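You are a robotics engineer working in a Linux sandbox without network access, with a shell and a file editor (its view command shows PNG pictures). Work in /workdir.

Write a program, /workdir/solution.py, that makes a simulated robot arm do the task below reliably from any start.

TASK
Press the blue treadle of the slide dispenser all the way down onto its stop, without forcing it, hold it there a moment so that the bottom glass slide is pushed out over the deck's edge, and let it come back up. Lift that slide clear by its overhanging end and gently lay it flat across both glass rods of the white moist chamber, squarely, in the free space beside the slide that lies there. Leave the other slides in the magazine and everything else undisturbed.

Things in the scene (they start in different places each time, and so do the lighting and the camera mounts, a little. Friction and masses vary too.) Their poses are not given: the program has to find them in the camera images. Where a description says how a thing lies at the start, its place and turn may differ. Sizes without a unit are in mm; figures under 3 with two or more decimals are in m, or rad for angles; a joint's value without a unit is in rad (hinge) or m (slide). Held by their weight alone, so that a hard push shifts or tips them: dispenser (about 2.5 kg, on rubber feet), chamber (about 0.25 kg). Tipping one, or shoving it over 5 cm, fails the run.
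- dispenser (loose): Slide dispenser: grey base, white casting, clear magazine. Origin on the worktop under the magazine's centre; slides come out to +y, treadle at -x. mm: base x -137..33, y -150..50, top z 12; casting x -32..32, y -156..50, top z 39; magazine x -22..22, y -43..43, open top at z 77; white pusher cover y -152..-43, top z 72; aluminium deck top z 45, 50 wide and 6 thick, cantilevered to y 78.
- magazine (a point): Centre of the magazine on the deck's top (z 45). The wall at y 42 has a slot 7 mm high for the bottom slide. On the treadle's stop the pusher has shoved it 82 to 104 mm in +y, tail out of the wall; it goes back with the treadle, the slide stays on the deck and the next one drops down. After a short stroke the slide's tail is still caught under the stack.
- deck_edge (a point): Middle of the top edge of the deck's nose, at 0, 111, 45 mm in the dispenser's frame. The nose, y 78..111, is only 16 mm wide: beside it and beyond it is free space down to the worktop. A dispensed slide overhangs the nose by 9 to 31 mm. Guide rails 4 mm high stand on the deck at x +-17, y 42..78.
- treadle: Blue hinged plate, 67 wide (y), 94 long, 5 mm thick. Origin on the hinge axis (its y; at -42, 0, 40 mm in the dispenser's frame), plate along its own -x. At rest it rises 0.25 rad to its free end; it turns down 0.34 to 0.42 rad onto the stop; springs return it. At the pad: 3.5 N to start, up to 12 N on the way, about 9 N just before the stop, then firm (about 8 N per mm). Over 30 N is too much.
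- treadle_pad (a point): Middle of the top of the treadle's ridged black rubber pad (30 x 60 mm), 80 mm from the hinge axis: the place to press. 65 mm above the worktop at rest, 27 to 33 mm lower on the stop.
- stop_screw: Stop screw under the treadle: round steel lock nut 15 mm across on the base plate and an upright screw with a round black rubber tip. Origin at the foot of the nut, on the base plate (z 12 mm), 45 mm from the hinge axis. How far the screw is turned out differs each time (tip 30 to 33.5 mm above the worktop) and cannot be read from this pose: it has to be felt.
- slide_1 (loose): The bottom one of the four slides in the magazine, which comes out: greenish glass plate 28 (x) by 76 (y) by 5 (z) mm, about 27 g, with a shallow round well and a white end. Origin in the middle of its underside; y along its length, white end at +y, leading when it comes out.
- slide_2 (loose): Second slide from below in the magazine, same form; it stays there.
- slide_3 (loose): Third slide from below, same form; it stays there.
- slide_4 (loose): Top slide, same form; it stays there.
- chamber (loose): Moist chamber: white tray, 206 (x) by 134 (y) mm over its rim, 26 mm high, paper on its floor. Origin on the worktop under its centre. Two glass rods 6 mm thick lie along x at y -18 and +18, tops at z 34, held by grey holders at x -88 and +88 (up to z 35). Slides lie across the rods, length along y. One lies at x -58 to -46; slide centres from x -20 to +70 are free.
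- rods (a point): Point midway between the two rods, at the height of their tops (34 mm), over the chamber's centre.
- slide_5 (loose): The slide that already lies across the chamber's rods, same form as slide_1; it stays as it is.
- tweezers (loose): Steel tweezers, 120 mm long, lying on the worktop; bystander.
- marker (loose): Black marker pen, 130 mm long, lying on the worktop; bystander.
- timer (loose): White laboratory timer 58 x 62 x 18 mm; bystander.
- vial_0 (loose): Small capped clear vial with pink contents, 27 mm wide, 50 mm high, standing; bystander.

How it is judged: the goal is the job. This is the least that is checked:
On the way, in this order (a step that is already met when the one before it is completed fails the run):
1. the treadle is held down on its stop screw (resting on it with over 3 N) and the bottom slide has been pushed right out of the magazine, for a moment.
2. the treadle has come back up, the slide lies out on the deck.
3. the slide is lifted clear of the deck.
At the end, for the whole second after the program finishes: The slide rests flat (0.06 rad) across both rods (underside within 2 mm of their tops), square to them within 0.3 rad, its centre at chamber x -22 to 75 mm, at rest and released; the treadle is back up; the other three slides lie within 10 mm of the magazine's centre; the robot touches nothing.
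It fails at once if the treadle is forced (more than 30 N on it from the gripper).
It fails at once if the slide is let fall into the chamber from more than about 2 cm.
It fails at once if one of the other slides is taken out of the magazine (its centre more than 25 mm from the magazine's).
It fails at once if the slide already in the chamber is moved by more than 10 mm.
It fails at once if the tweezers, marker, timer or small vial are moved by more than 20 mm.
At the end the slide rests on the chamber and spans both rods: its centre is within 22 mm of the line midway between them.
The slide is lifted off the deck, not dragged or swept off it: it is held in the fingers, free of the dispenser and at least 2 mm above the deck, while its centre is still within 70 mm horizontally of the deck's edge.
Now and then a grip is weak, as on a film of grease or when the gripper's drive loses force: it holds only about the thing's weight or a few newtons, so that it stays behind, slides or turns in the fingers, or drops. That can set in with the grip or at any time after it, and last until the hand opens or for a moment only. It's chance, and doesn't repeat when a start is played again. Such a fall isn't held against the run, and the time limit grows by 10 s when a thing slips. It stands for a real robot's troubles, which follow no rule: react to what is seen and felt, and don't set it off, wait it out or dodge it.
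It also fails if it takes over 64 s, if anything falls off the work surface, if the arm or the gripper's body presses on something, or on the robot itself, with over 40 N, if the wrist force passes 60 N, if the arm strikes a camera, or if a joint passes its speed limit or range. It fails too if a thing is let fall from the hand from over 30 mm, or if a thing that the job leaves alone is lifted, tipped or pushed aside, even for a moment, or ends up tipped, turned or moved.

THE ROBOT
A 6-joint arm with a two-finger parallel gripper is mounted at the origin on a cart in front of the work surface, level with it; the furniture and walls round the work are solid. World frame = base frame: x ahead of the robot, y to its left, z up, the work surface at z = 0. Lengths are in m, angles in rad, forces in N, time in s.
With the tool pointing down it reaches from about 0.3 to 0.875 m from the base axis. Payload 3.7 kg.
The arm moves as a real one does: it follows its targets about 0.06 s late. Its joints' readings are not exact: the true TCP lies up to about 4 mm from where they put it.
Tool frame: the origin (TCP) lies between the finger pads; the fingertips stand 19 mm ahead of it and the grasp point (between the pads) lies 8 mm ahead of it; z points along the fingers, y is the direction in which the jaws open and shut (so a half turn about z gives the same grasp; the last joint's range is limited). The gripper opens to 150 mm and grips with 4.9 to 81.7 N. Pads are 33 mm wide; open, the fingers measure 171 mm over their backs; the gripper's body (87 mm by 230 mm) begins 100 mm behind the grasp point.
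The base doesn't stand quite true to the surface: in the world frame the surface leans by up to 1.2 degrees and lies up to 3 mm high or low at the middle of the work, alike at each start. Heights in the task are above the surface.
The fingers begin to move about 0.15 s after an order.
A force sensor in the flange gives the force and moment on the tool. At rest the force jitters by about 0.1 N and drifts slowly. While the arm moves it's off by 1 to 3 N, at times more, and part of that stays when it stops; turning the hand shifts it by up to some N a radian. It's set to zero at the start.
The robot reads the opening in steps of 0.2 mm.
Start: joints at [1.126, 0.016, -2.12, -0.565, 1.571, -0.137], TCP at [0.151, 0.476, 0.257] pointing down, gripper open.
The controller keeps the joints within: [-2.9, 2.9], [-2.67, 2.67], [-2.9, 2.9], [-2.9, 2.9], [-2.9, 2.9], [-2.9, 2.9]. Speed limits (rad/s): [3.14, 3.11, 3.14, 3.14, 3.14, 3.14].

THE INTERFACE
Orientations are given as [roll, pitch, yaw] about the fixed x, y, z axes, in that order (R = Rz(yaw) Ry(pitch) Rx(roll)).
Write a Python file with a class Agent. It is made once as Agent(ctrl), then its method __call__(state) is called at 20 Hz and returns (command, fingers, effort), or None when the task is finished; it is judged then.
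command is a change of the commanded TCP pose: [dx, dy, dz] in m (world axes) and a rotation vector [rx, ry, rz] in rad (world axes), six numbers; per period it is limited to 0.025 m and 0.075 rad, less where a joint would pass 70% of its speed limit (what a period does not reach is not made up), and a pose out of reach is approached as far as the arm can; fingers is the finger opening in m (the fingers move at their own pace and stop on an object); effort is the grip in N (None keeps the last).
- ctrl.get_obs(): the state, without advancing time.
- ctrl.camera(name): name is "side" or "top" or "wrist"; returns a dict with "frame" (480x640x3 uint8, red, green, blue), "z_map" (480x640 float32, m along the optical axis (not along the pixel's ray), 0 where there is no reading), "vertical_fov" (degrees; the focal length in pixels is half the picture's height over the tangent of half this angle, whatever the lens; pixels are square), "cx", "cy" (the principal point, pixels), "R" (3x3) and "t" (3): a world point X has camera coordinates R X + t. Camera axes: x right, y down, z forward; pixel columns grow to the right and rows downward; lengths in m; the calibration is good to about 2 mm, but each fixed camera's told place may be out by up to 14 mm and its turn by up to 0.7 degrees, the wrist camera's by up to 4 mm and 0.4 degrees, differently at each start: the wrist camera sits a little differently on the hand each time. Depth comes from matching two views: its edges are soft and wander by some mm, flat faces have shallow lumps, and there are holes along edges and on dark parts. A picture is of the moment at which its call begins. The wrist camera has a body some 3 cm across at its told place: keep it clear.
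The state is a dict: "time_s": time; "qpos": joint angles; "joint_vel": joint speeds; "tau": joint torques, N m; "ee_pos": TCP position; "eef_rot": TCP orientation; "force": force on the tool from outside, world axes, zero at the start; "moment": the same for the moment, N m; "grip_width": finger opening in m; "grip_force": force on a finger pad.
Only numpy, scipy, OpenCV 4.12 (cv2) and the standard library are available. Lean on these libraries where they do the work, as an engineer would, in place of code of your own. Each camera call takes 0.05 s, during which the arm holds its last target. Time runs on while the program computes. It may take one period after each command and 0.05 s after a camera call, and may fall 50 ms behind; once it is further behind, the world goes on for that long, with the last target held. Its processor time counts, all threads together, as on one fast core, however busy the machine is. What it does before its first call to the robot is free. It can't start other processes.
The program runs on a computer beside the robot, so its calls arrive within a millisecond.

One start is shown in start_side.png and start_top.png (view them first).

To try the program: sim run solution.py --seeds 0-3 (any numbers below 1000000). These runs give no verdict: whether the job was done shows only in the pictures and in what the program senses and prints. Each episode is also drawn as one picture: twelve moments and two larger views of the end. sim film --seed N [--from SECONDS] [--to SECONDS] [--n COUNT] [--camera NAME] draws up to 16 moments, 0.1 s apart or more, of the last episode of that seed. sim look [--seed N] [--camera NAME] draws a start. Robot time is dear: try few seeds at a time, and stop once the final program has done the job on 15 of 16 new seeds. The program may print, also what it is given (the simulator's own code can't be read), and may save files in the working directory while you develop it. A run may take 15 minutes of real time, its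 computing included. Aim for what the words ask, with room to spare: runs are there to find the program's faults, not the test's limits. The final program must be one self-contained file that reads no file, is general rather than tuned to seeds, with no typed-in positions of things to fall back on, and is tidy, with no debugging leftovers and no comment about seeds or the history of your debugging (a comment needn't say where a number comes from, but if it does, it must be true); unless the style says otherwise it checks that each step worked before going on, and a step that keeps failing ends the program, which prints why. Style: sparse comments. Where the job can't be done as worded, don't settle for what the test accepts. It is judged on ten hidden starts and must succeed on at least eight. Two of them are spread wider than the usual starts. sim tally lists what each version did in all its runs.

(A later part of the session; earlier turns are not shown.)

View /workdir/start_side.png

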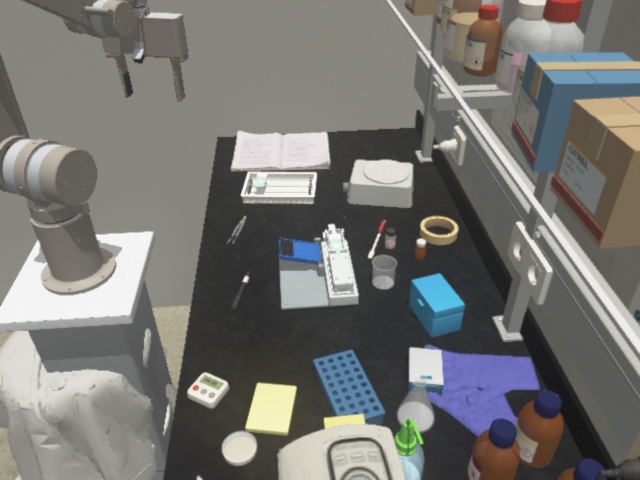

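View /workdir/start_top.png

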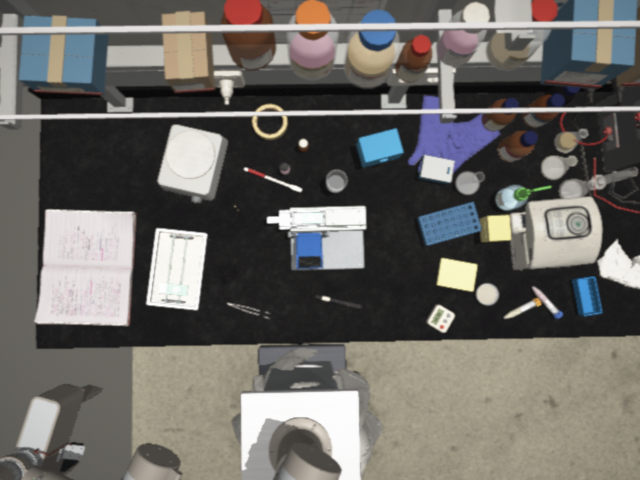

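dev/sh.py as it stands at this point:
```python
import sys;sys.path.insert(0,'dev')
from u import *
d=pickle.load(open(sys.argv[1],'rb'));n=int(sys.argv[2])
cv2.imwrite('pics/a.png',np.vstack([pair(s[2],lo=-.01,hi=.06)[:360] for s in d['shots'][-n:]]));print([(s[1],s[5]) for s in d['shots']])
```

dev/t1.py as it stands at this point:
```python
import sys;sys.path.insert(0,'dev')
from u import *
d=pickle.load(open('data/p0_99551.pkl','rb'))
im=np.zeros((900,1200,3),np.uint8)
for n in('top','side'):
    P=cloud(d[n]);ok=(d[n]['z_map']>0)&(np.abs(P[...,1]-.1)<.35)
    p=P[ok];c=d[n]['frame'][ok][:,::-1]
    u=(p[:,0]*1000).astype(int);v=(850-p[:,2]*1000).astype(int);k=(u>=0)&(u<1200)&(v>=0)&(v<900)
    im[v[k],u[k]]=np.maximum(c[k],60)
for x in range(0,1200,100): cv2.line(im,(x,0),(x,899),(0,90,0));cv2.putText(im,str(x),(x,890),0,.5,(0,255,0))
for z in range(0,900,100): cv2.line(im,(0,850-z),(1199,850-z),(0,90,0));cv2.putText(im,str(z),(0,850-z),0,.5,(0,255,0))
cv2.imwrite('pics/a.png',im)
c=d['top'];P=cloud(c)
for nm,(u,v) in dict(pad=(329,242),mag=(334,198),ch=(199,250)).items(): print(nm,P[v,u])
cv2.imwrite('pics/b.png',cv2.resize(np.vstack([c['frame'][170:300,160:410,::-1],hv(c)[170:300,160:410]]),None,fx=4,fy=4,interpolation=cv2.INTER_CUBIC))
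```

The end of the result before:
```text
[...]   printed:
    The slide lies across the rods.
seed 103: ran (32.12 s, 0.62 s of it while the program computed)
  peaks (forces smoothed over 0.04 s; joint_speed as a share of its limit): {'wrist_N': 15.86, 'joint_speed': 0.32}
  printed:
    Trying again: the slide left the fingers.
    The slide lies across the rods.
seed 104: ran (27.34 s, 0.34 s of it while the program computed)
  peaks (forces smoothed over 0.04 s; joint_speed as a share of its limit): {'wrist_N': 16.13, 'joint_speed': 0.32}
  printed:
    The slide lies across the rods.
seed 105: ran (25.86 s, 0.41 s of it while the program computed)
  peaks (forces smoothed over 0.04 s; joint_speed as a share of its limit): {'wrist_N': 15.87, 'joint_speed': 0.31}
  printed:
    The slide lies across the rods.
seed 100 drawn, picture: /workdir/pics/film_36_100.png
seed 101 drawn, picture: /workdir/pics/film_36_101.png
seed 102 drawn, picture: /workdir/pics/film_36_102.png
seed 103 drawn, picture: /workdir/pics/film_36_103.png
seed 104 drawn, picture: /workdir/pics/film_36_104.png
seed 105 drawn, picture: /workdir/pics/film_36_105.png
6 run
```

```bash
cd /workdir; sim run solution.py --seeds 106-110 | grep -v drawn;  sim run solution.py --seeds 111-115 | grep -v drawn; python3 -c "
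import cv2,glob,numpy as np
ims=[]
for s in range(100,116):
    im=cv2.imread(sorted(glob.glob(f'pics/film_*_{s}.png'))[-1]);w=im[675:1015,60:540].copy();cv2.putText(w,str(s),(5,25),0,.8,(0,255,0),2);ims.append(w)
cv2.imwrite('pics/a.png',np.vstack([np.hstack(ims[i:i+4]) for i in range(0,16,4)]))
ims=[]
for s in range(100,116):
    im=cv2.imread(sorted(glob.glob(f'pics/film_*_{s}.png'))[-1]);w=cv2.resize(im[760:1010,690:1050],None,fx=1.35,fy=1.35);cv2.putText(w,str(s),(5,25),0,.8,(0,255,0),2);ims.append(w)
cv2.imwrite('pics/b.png',np.vstack([np.hstack(ims[i:i+4]) for i in range(0,16,4)]))
"
```

View /workdir/pics/a.png

View /workdir/pics/b.png

```text
seed 106: ran (28.78 s, 0.68 s of it while the program computed)
  peaks (forces smoothed over 0.04 s; joint_speed as a share of its limit): {'wrist_N': 16.56, 'joint_speed': 0.34}
  printed:
    The slide lies across the rods.
seed 107: ran (39.27 s, 0.37 s of it while the program computed)
  peaks (forces smoothed over 0.04 s; joint_speed as a share of its limit): {'wrist_N': 16.12, 'joint_speed': 0.33}
  printed:
    Trying again: the slide turned in the fingers.
    Trying again: the slide left the fingers.
    The slide lies across the rods.
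seed 108: ran (33.62 s, 0.77 s of it while the program computed)
  peaks (forces smoothed over 0.04 s; joint_speed as a share of its limit): {'wrist_N': 15.62, 'joint_speed': 0.31}
  printed:
    Trying again: the slide left the fingers.
    The slide lies across the rods.
seed 109: ran (28.32 s, 0.57 s of it while the program computed)
  peaks (forces smoothed over 0.04 s; joint_speed as a share of its limit): {'wrist_N': 16.0, 'joint_speed': 0.33}
  printed:
    The slide lies across the rods.
seed 110: ran (33.14 s, 0.29 s of it while the program computed)
  peaks (forces smoothed over 0.04 s; joint_speed as a share of its limit): {'wrist_N': 15.93, 'joint_speed': 0.33}
  printed:
    Trying again: the slide left the fingers.
    The slide lies across the rods.
5 run
seed 111: ran (27.67 s, 0.42 s of it while the program computed)
  peaks (forces smoothed over 0.04 s; joint_speed as a share of its limit): {'wrist_N': 15.48, 'joint_speed': 0.31}
  printed:
    The slide lies across the rods.
seed 112: ran (29.67 s, 0.57 s of it while the program computed)
  peaks (forces smoothed over 0.04 s; joint_speed as a share of its limit): {'wrist_N': 16.14, 'joint_speed': 0.33}
  printed:
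    The slide lies across the rods.
seed 113: ran (37.7 s, 0.4 s of it while the program computed)
  peaks (forces smoothed over 0.04 s; joint_speed as a share of its limit): {'wrist_N': 15.84, 'joint_speed': 0.33}
  printed:
    Trying again: the slide turned in the fingers.
    The slide lies across the rods.
seed 114: ran (27.72 s, 0.33 s of it while the program computed)
  peaks (forces smoothed over 0.04 s; joint_speed as a share of its limit): {'wrist_N': 15.99, 'joint_speed': 0.33}
  printed:
    The slide lies across the rods.
seed 115: ran (27.98 s, 0.38 s of it while the program computed)
  peaks (forces smoothed over 0.04 s; joint_speed as a share of its limit): {'wrist_N': 15.74, 'joint_speed': 0.3}
  printed:
    The slide lies across the rods.
5 run
```

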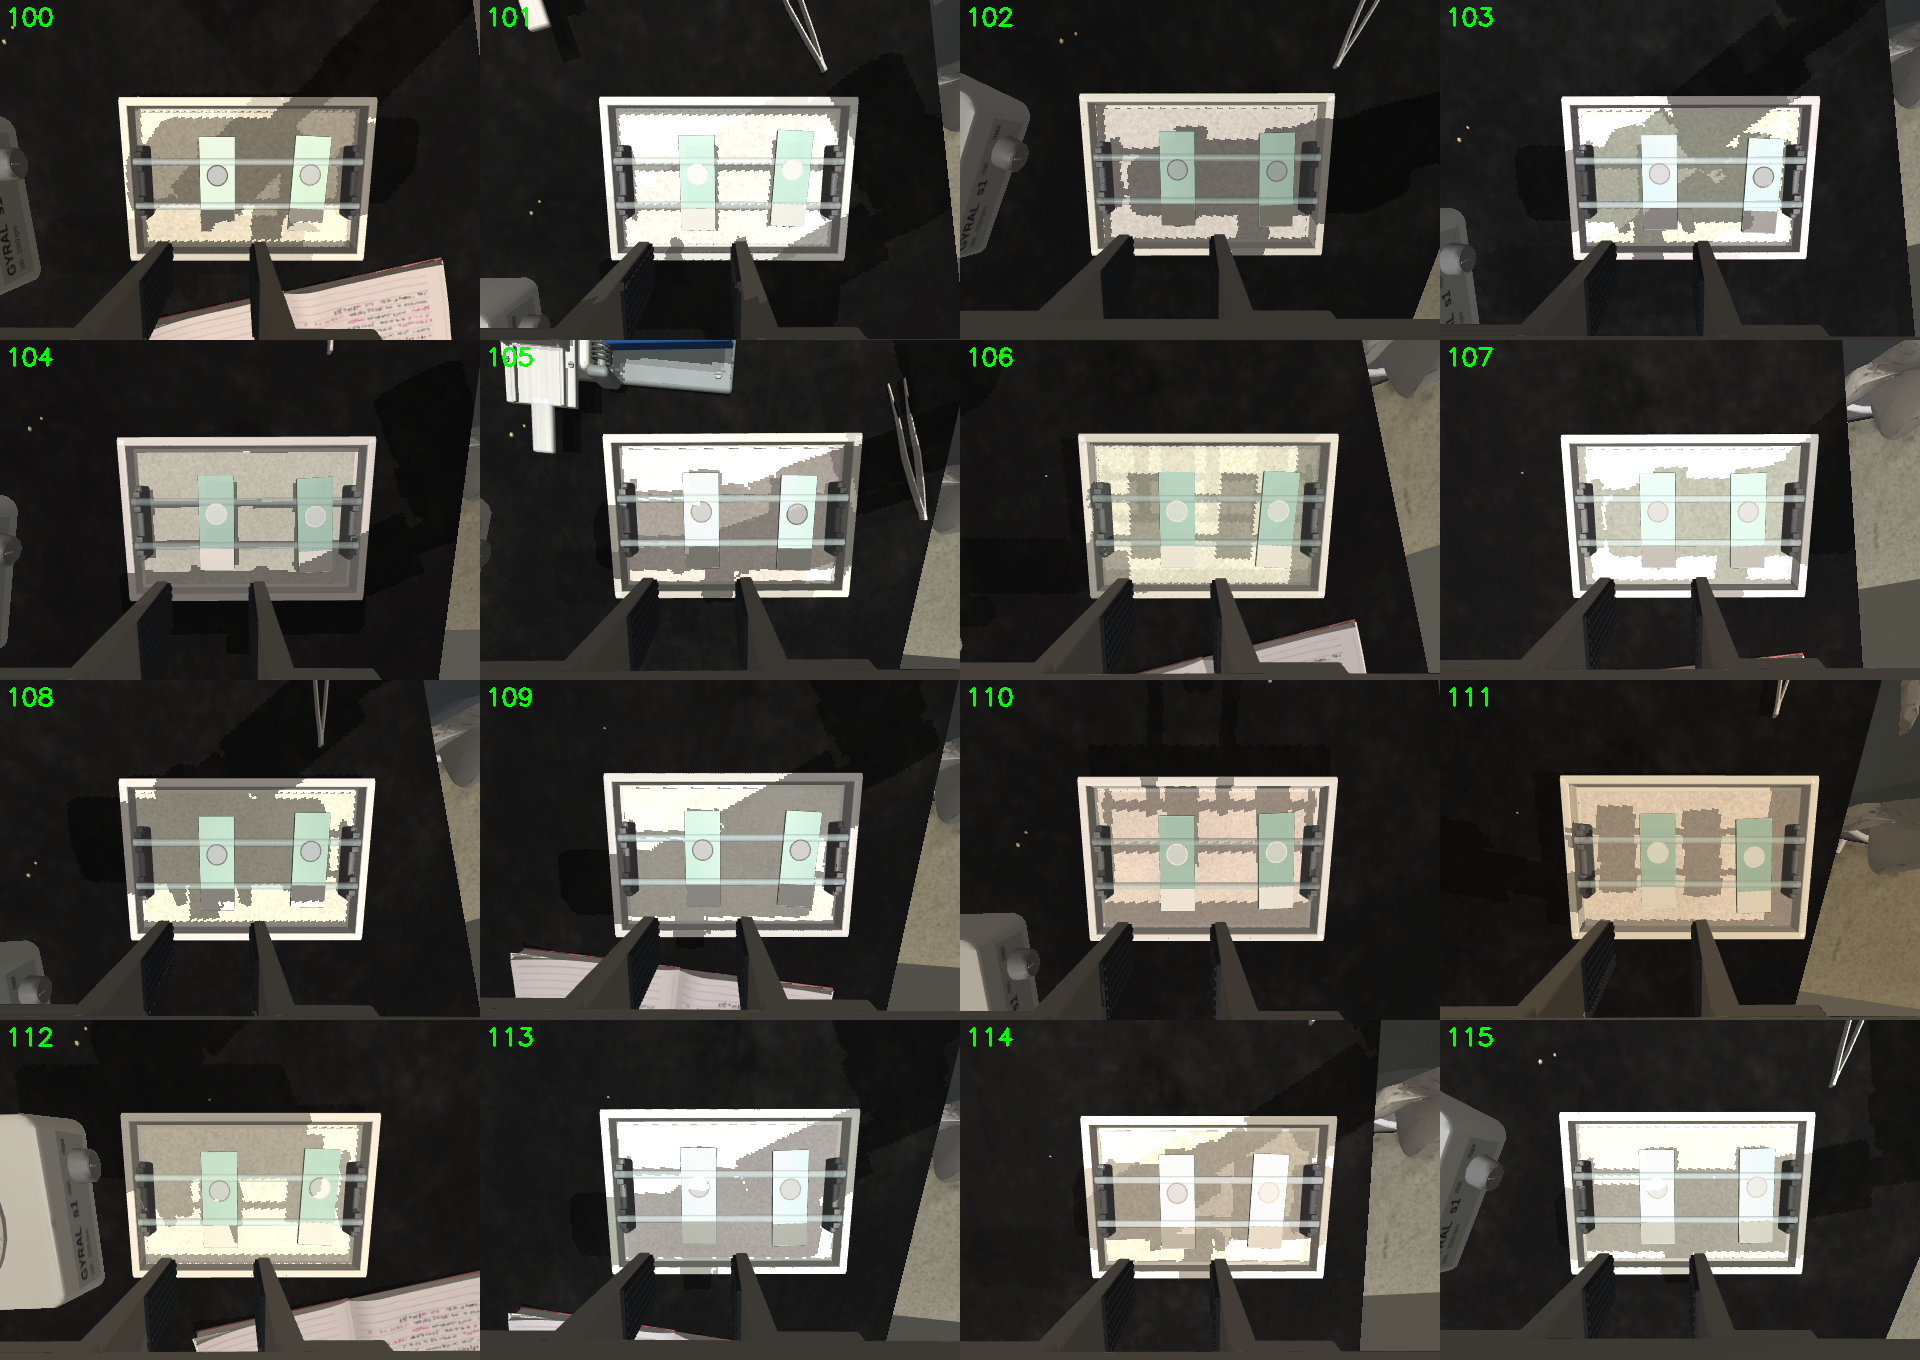

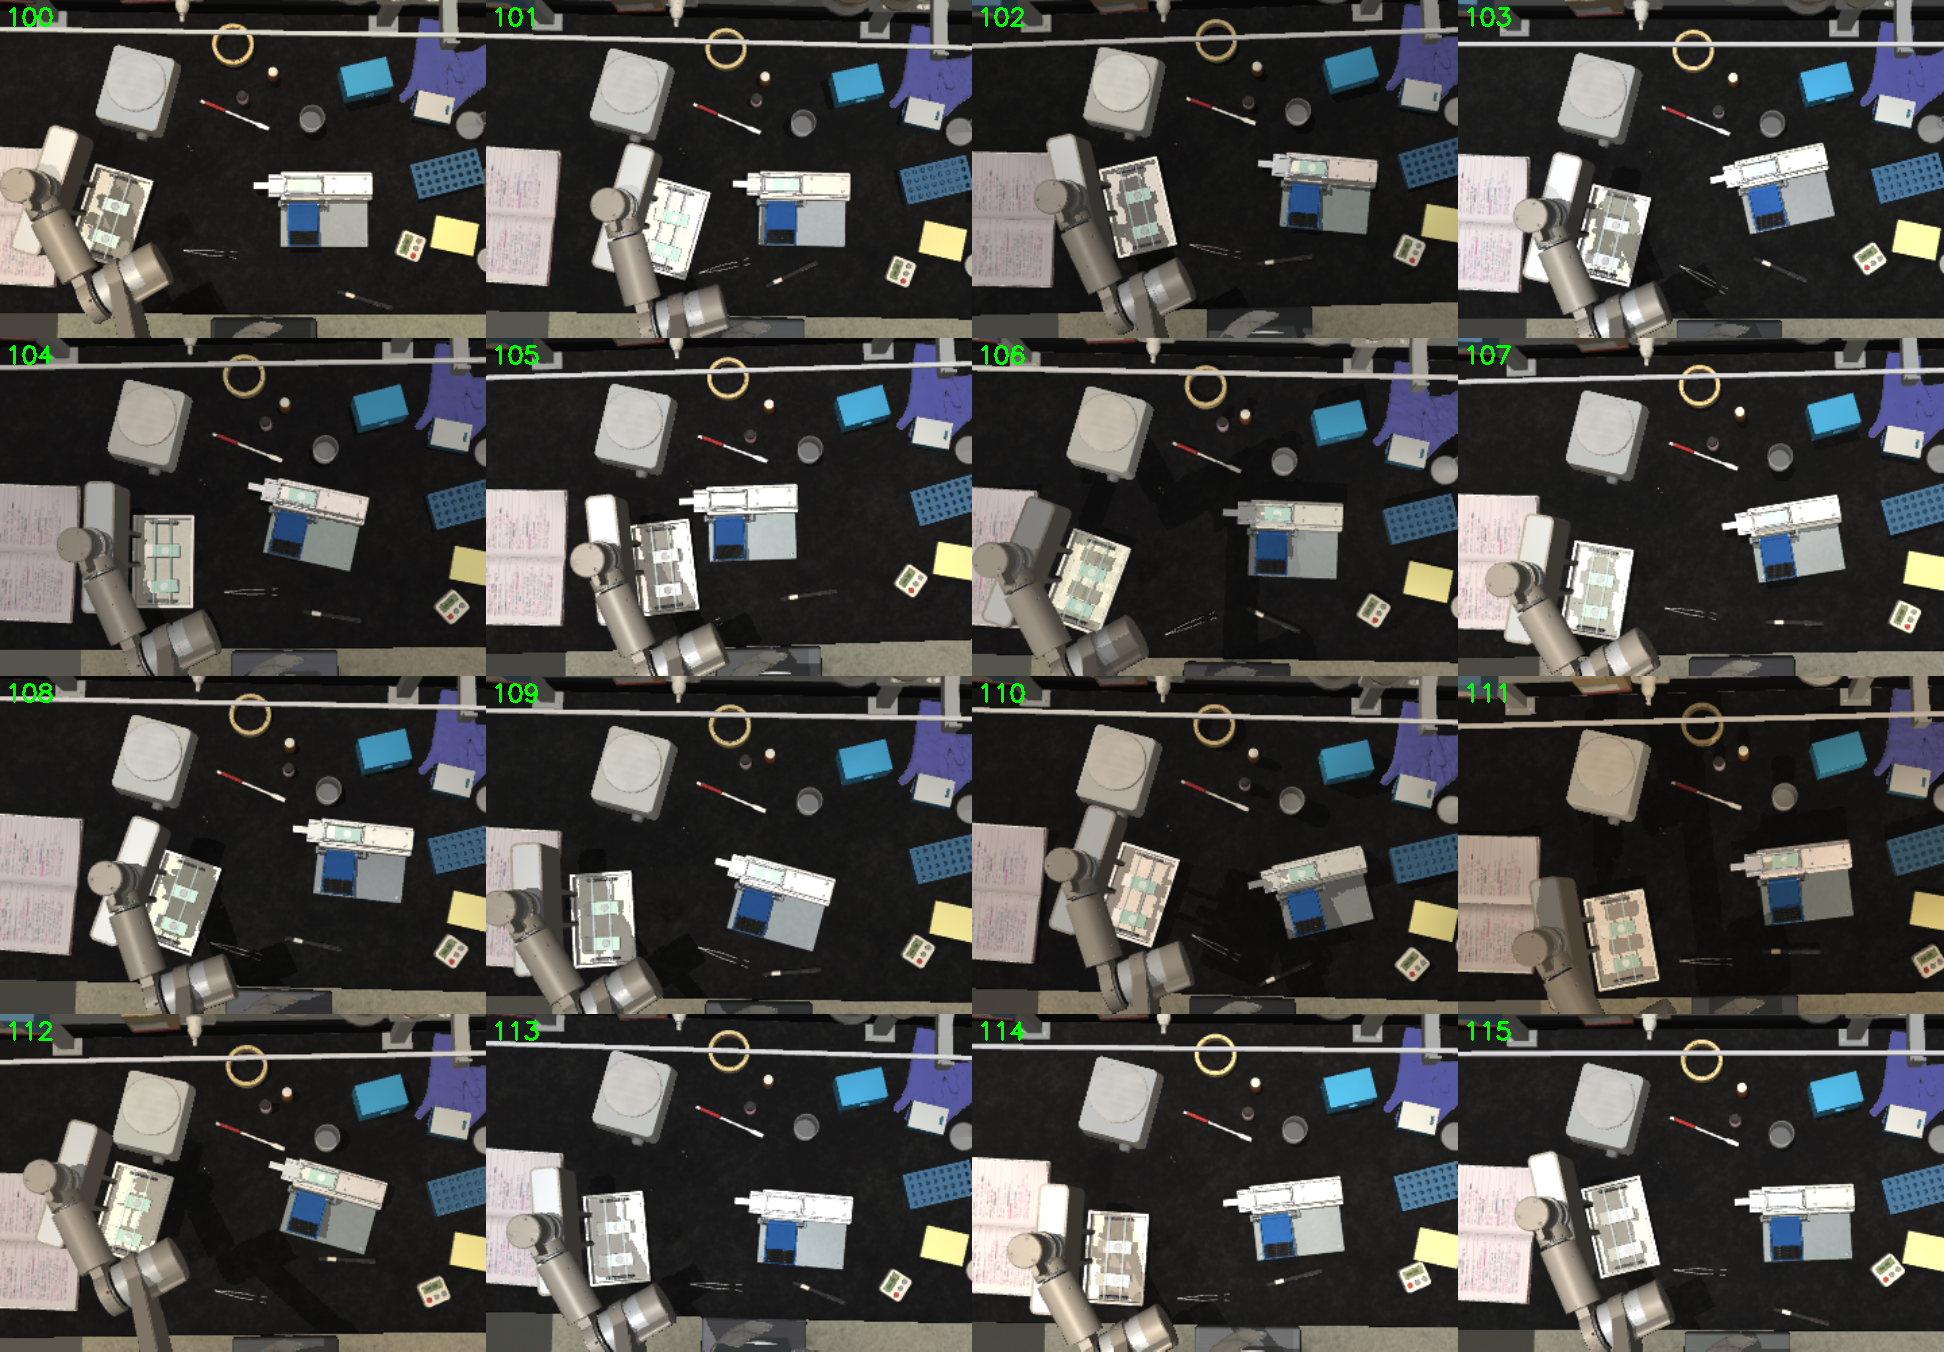

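```bash
cd /workdir; for s in 103 107 108 110 113; do sim film --seed $s --from 18 --to 32 --n 16 --camera wrist; done | awk '{print $2}' > dev/l.txt; python3 -c "
import cv2,numpy as np
rows=[]
for f in open('dev/l.txt').read().split():
    im=cv2.imread(f);t=[im[r*225:r*225+172,c*300+30:c*300+270] for r in range(4) for c in range(4)]
    for i in range(16): t[i]=t[i].copy();t[i][:14,:80]=im[i//4*225:i//4*225+14,i%4*300:i%4*300+80]
    rows+=[np.hstack(t[:8]),np.hstack(t[8:]),np.full((8,1920,3),200,np.uint8)]
cv2.imwrite('pics/a.png',np.vstack(rows))"; sim tally | tail -40
```

View /workdir/pics/a.png

```text
versions 1-11: 19 runs
version 12, dev/f4.py: 1 runs, on seeds 11; peak wrist force 16 N, highest fall 0 mm, largest shift of a thing to be left alone 0 mm
version 13, dev/f1.py: 1 runs, on seeds 12; peak wrist force 16 N, highest fall 14 mm, largest shift of a thing to be left alone 0 mm
version 14, dev/f2.py: 1 runs, on seeds 13; peak wrist force 16 N, highest fall 10 mm, largest shift of a thing to be left alone 0 mm
version 15, dev/f3.py: 1 runs, on seeds 2; peak wrist force 16 N, highest fall 1 mm, largest shift of a thing to be left alone 0 mm
version 16, dev/f1.py: 1 runs, on seeds 14; peak wrist force 16 N, highest fall 11 mm, largest shift of a thing to be left alone 0 mm
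version 17, dev/f2.py: 1 runs, on seeds 15; peak wrist force 16 N, highest fall 14 mm, largest shift of a thing to be left alone 0 mm
version 18, dev/f1.py: 1 runs, on seeds 16; peak wrist force 15 N, highest fall 10 mm, largest shift of a thing to be left alone 0 mm
version 19, dev/f2.py: 1 runs, on seeds 17; peak wrist force 16 N, highest fall 10 mm, largest shift of a thing to be left alone 0 mm
version 20, dev/f3.py: 1 runs, on seeds 18; peak wrist force 16 N, highest fall 8 mm, largest shift of a thing to be left alone 0 mm
version 21, dev/f3.py: 1 runs, on seeds 2; peak wrist force 16 N, highest fall 0 mm, largest shift of a thing to be left alone 0 mm
version 22, dev/f1.py: 1 runs, on seeds 3; peak wrist force 16 N, highest fall 36 mm, largest shift of a thing to be left alone 0 mm
version 23, solution.py as it stands: 16 runs, on seeds 100-115; peak wrist force 17 N, highest fall 0 mm, largest shift of a thing to be left alone 0 mm
```

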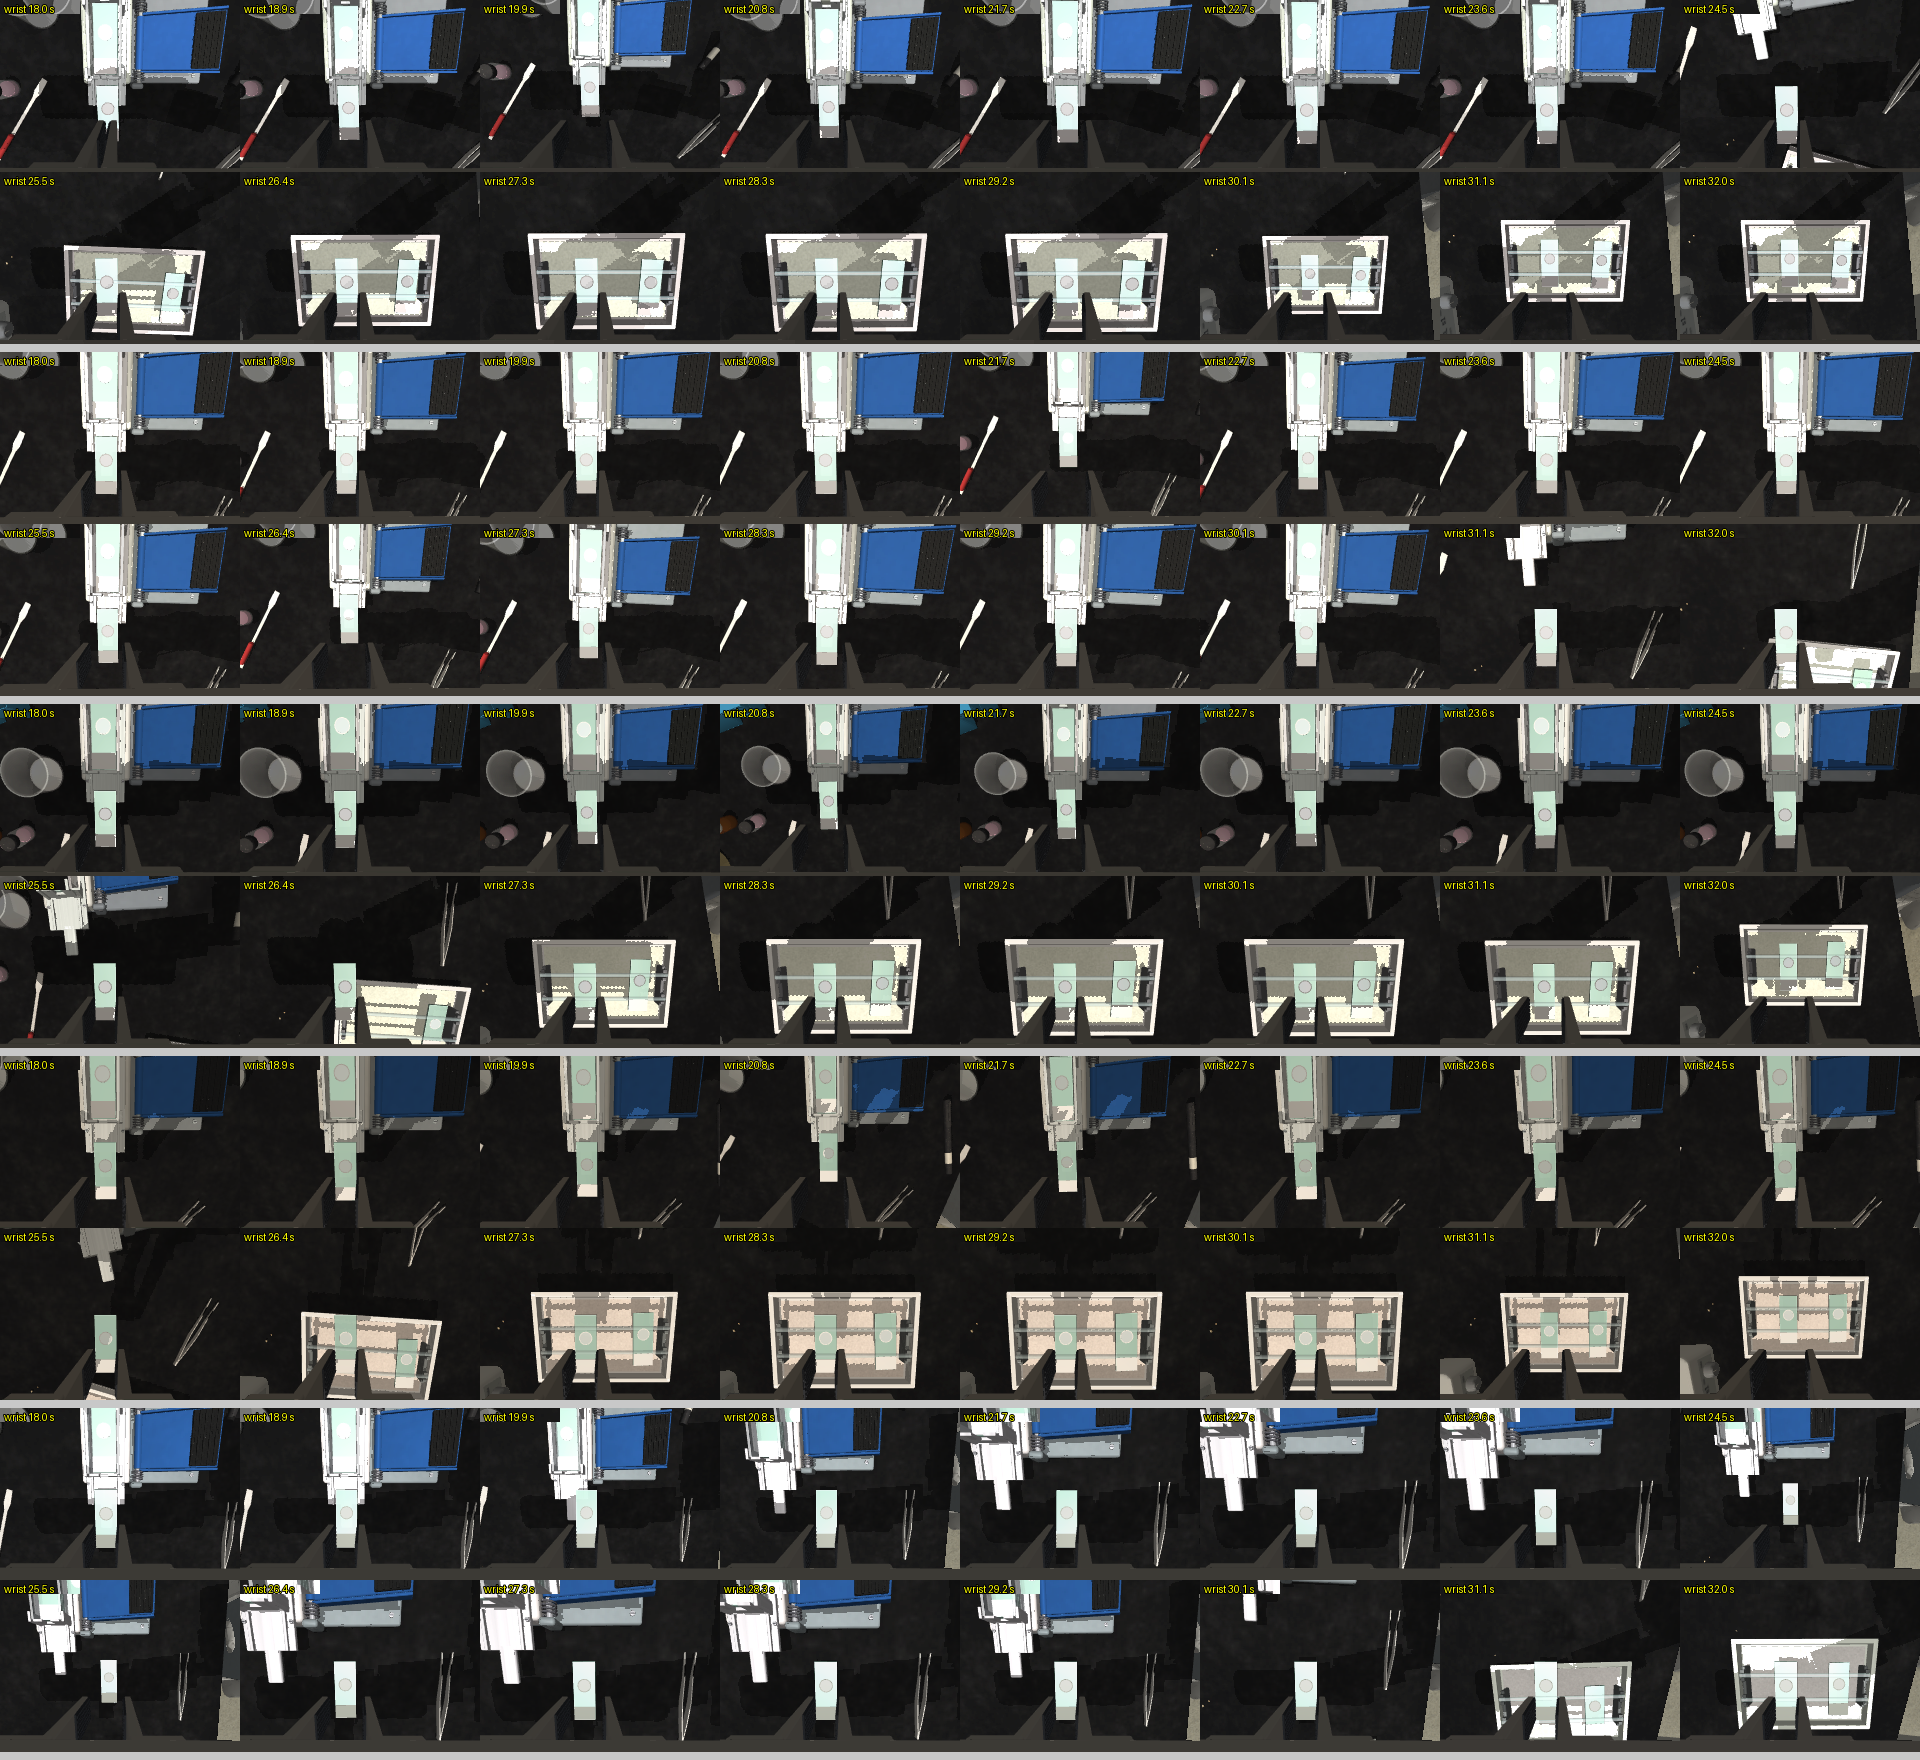

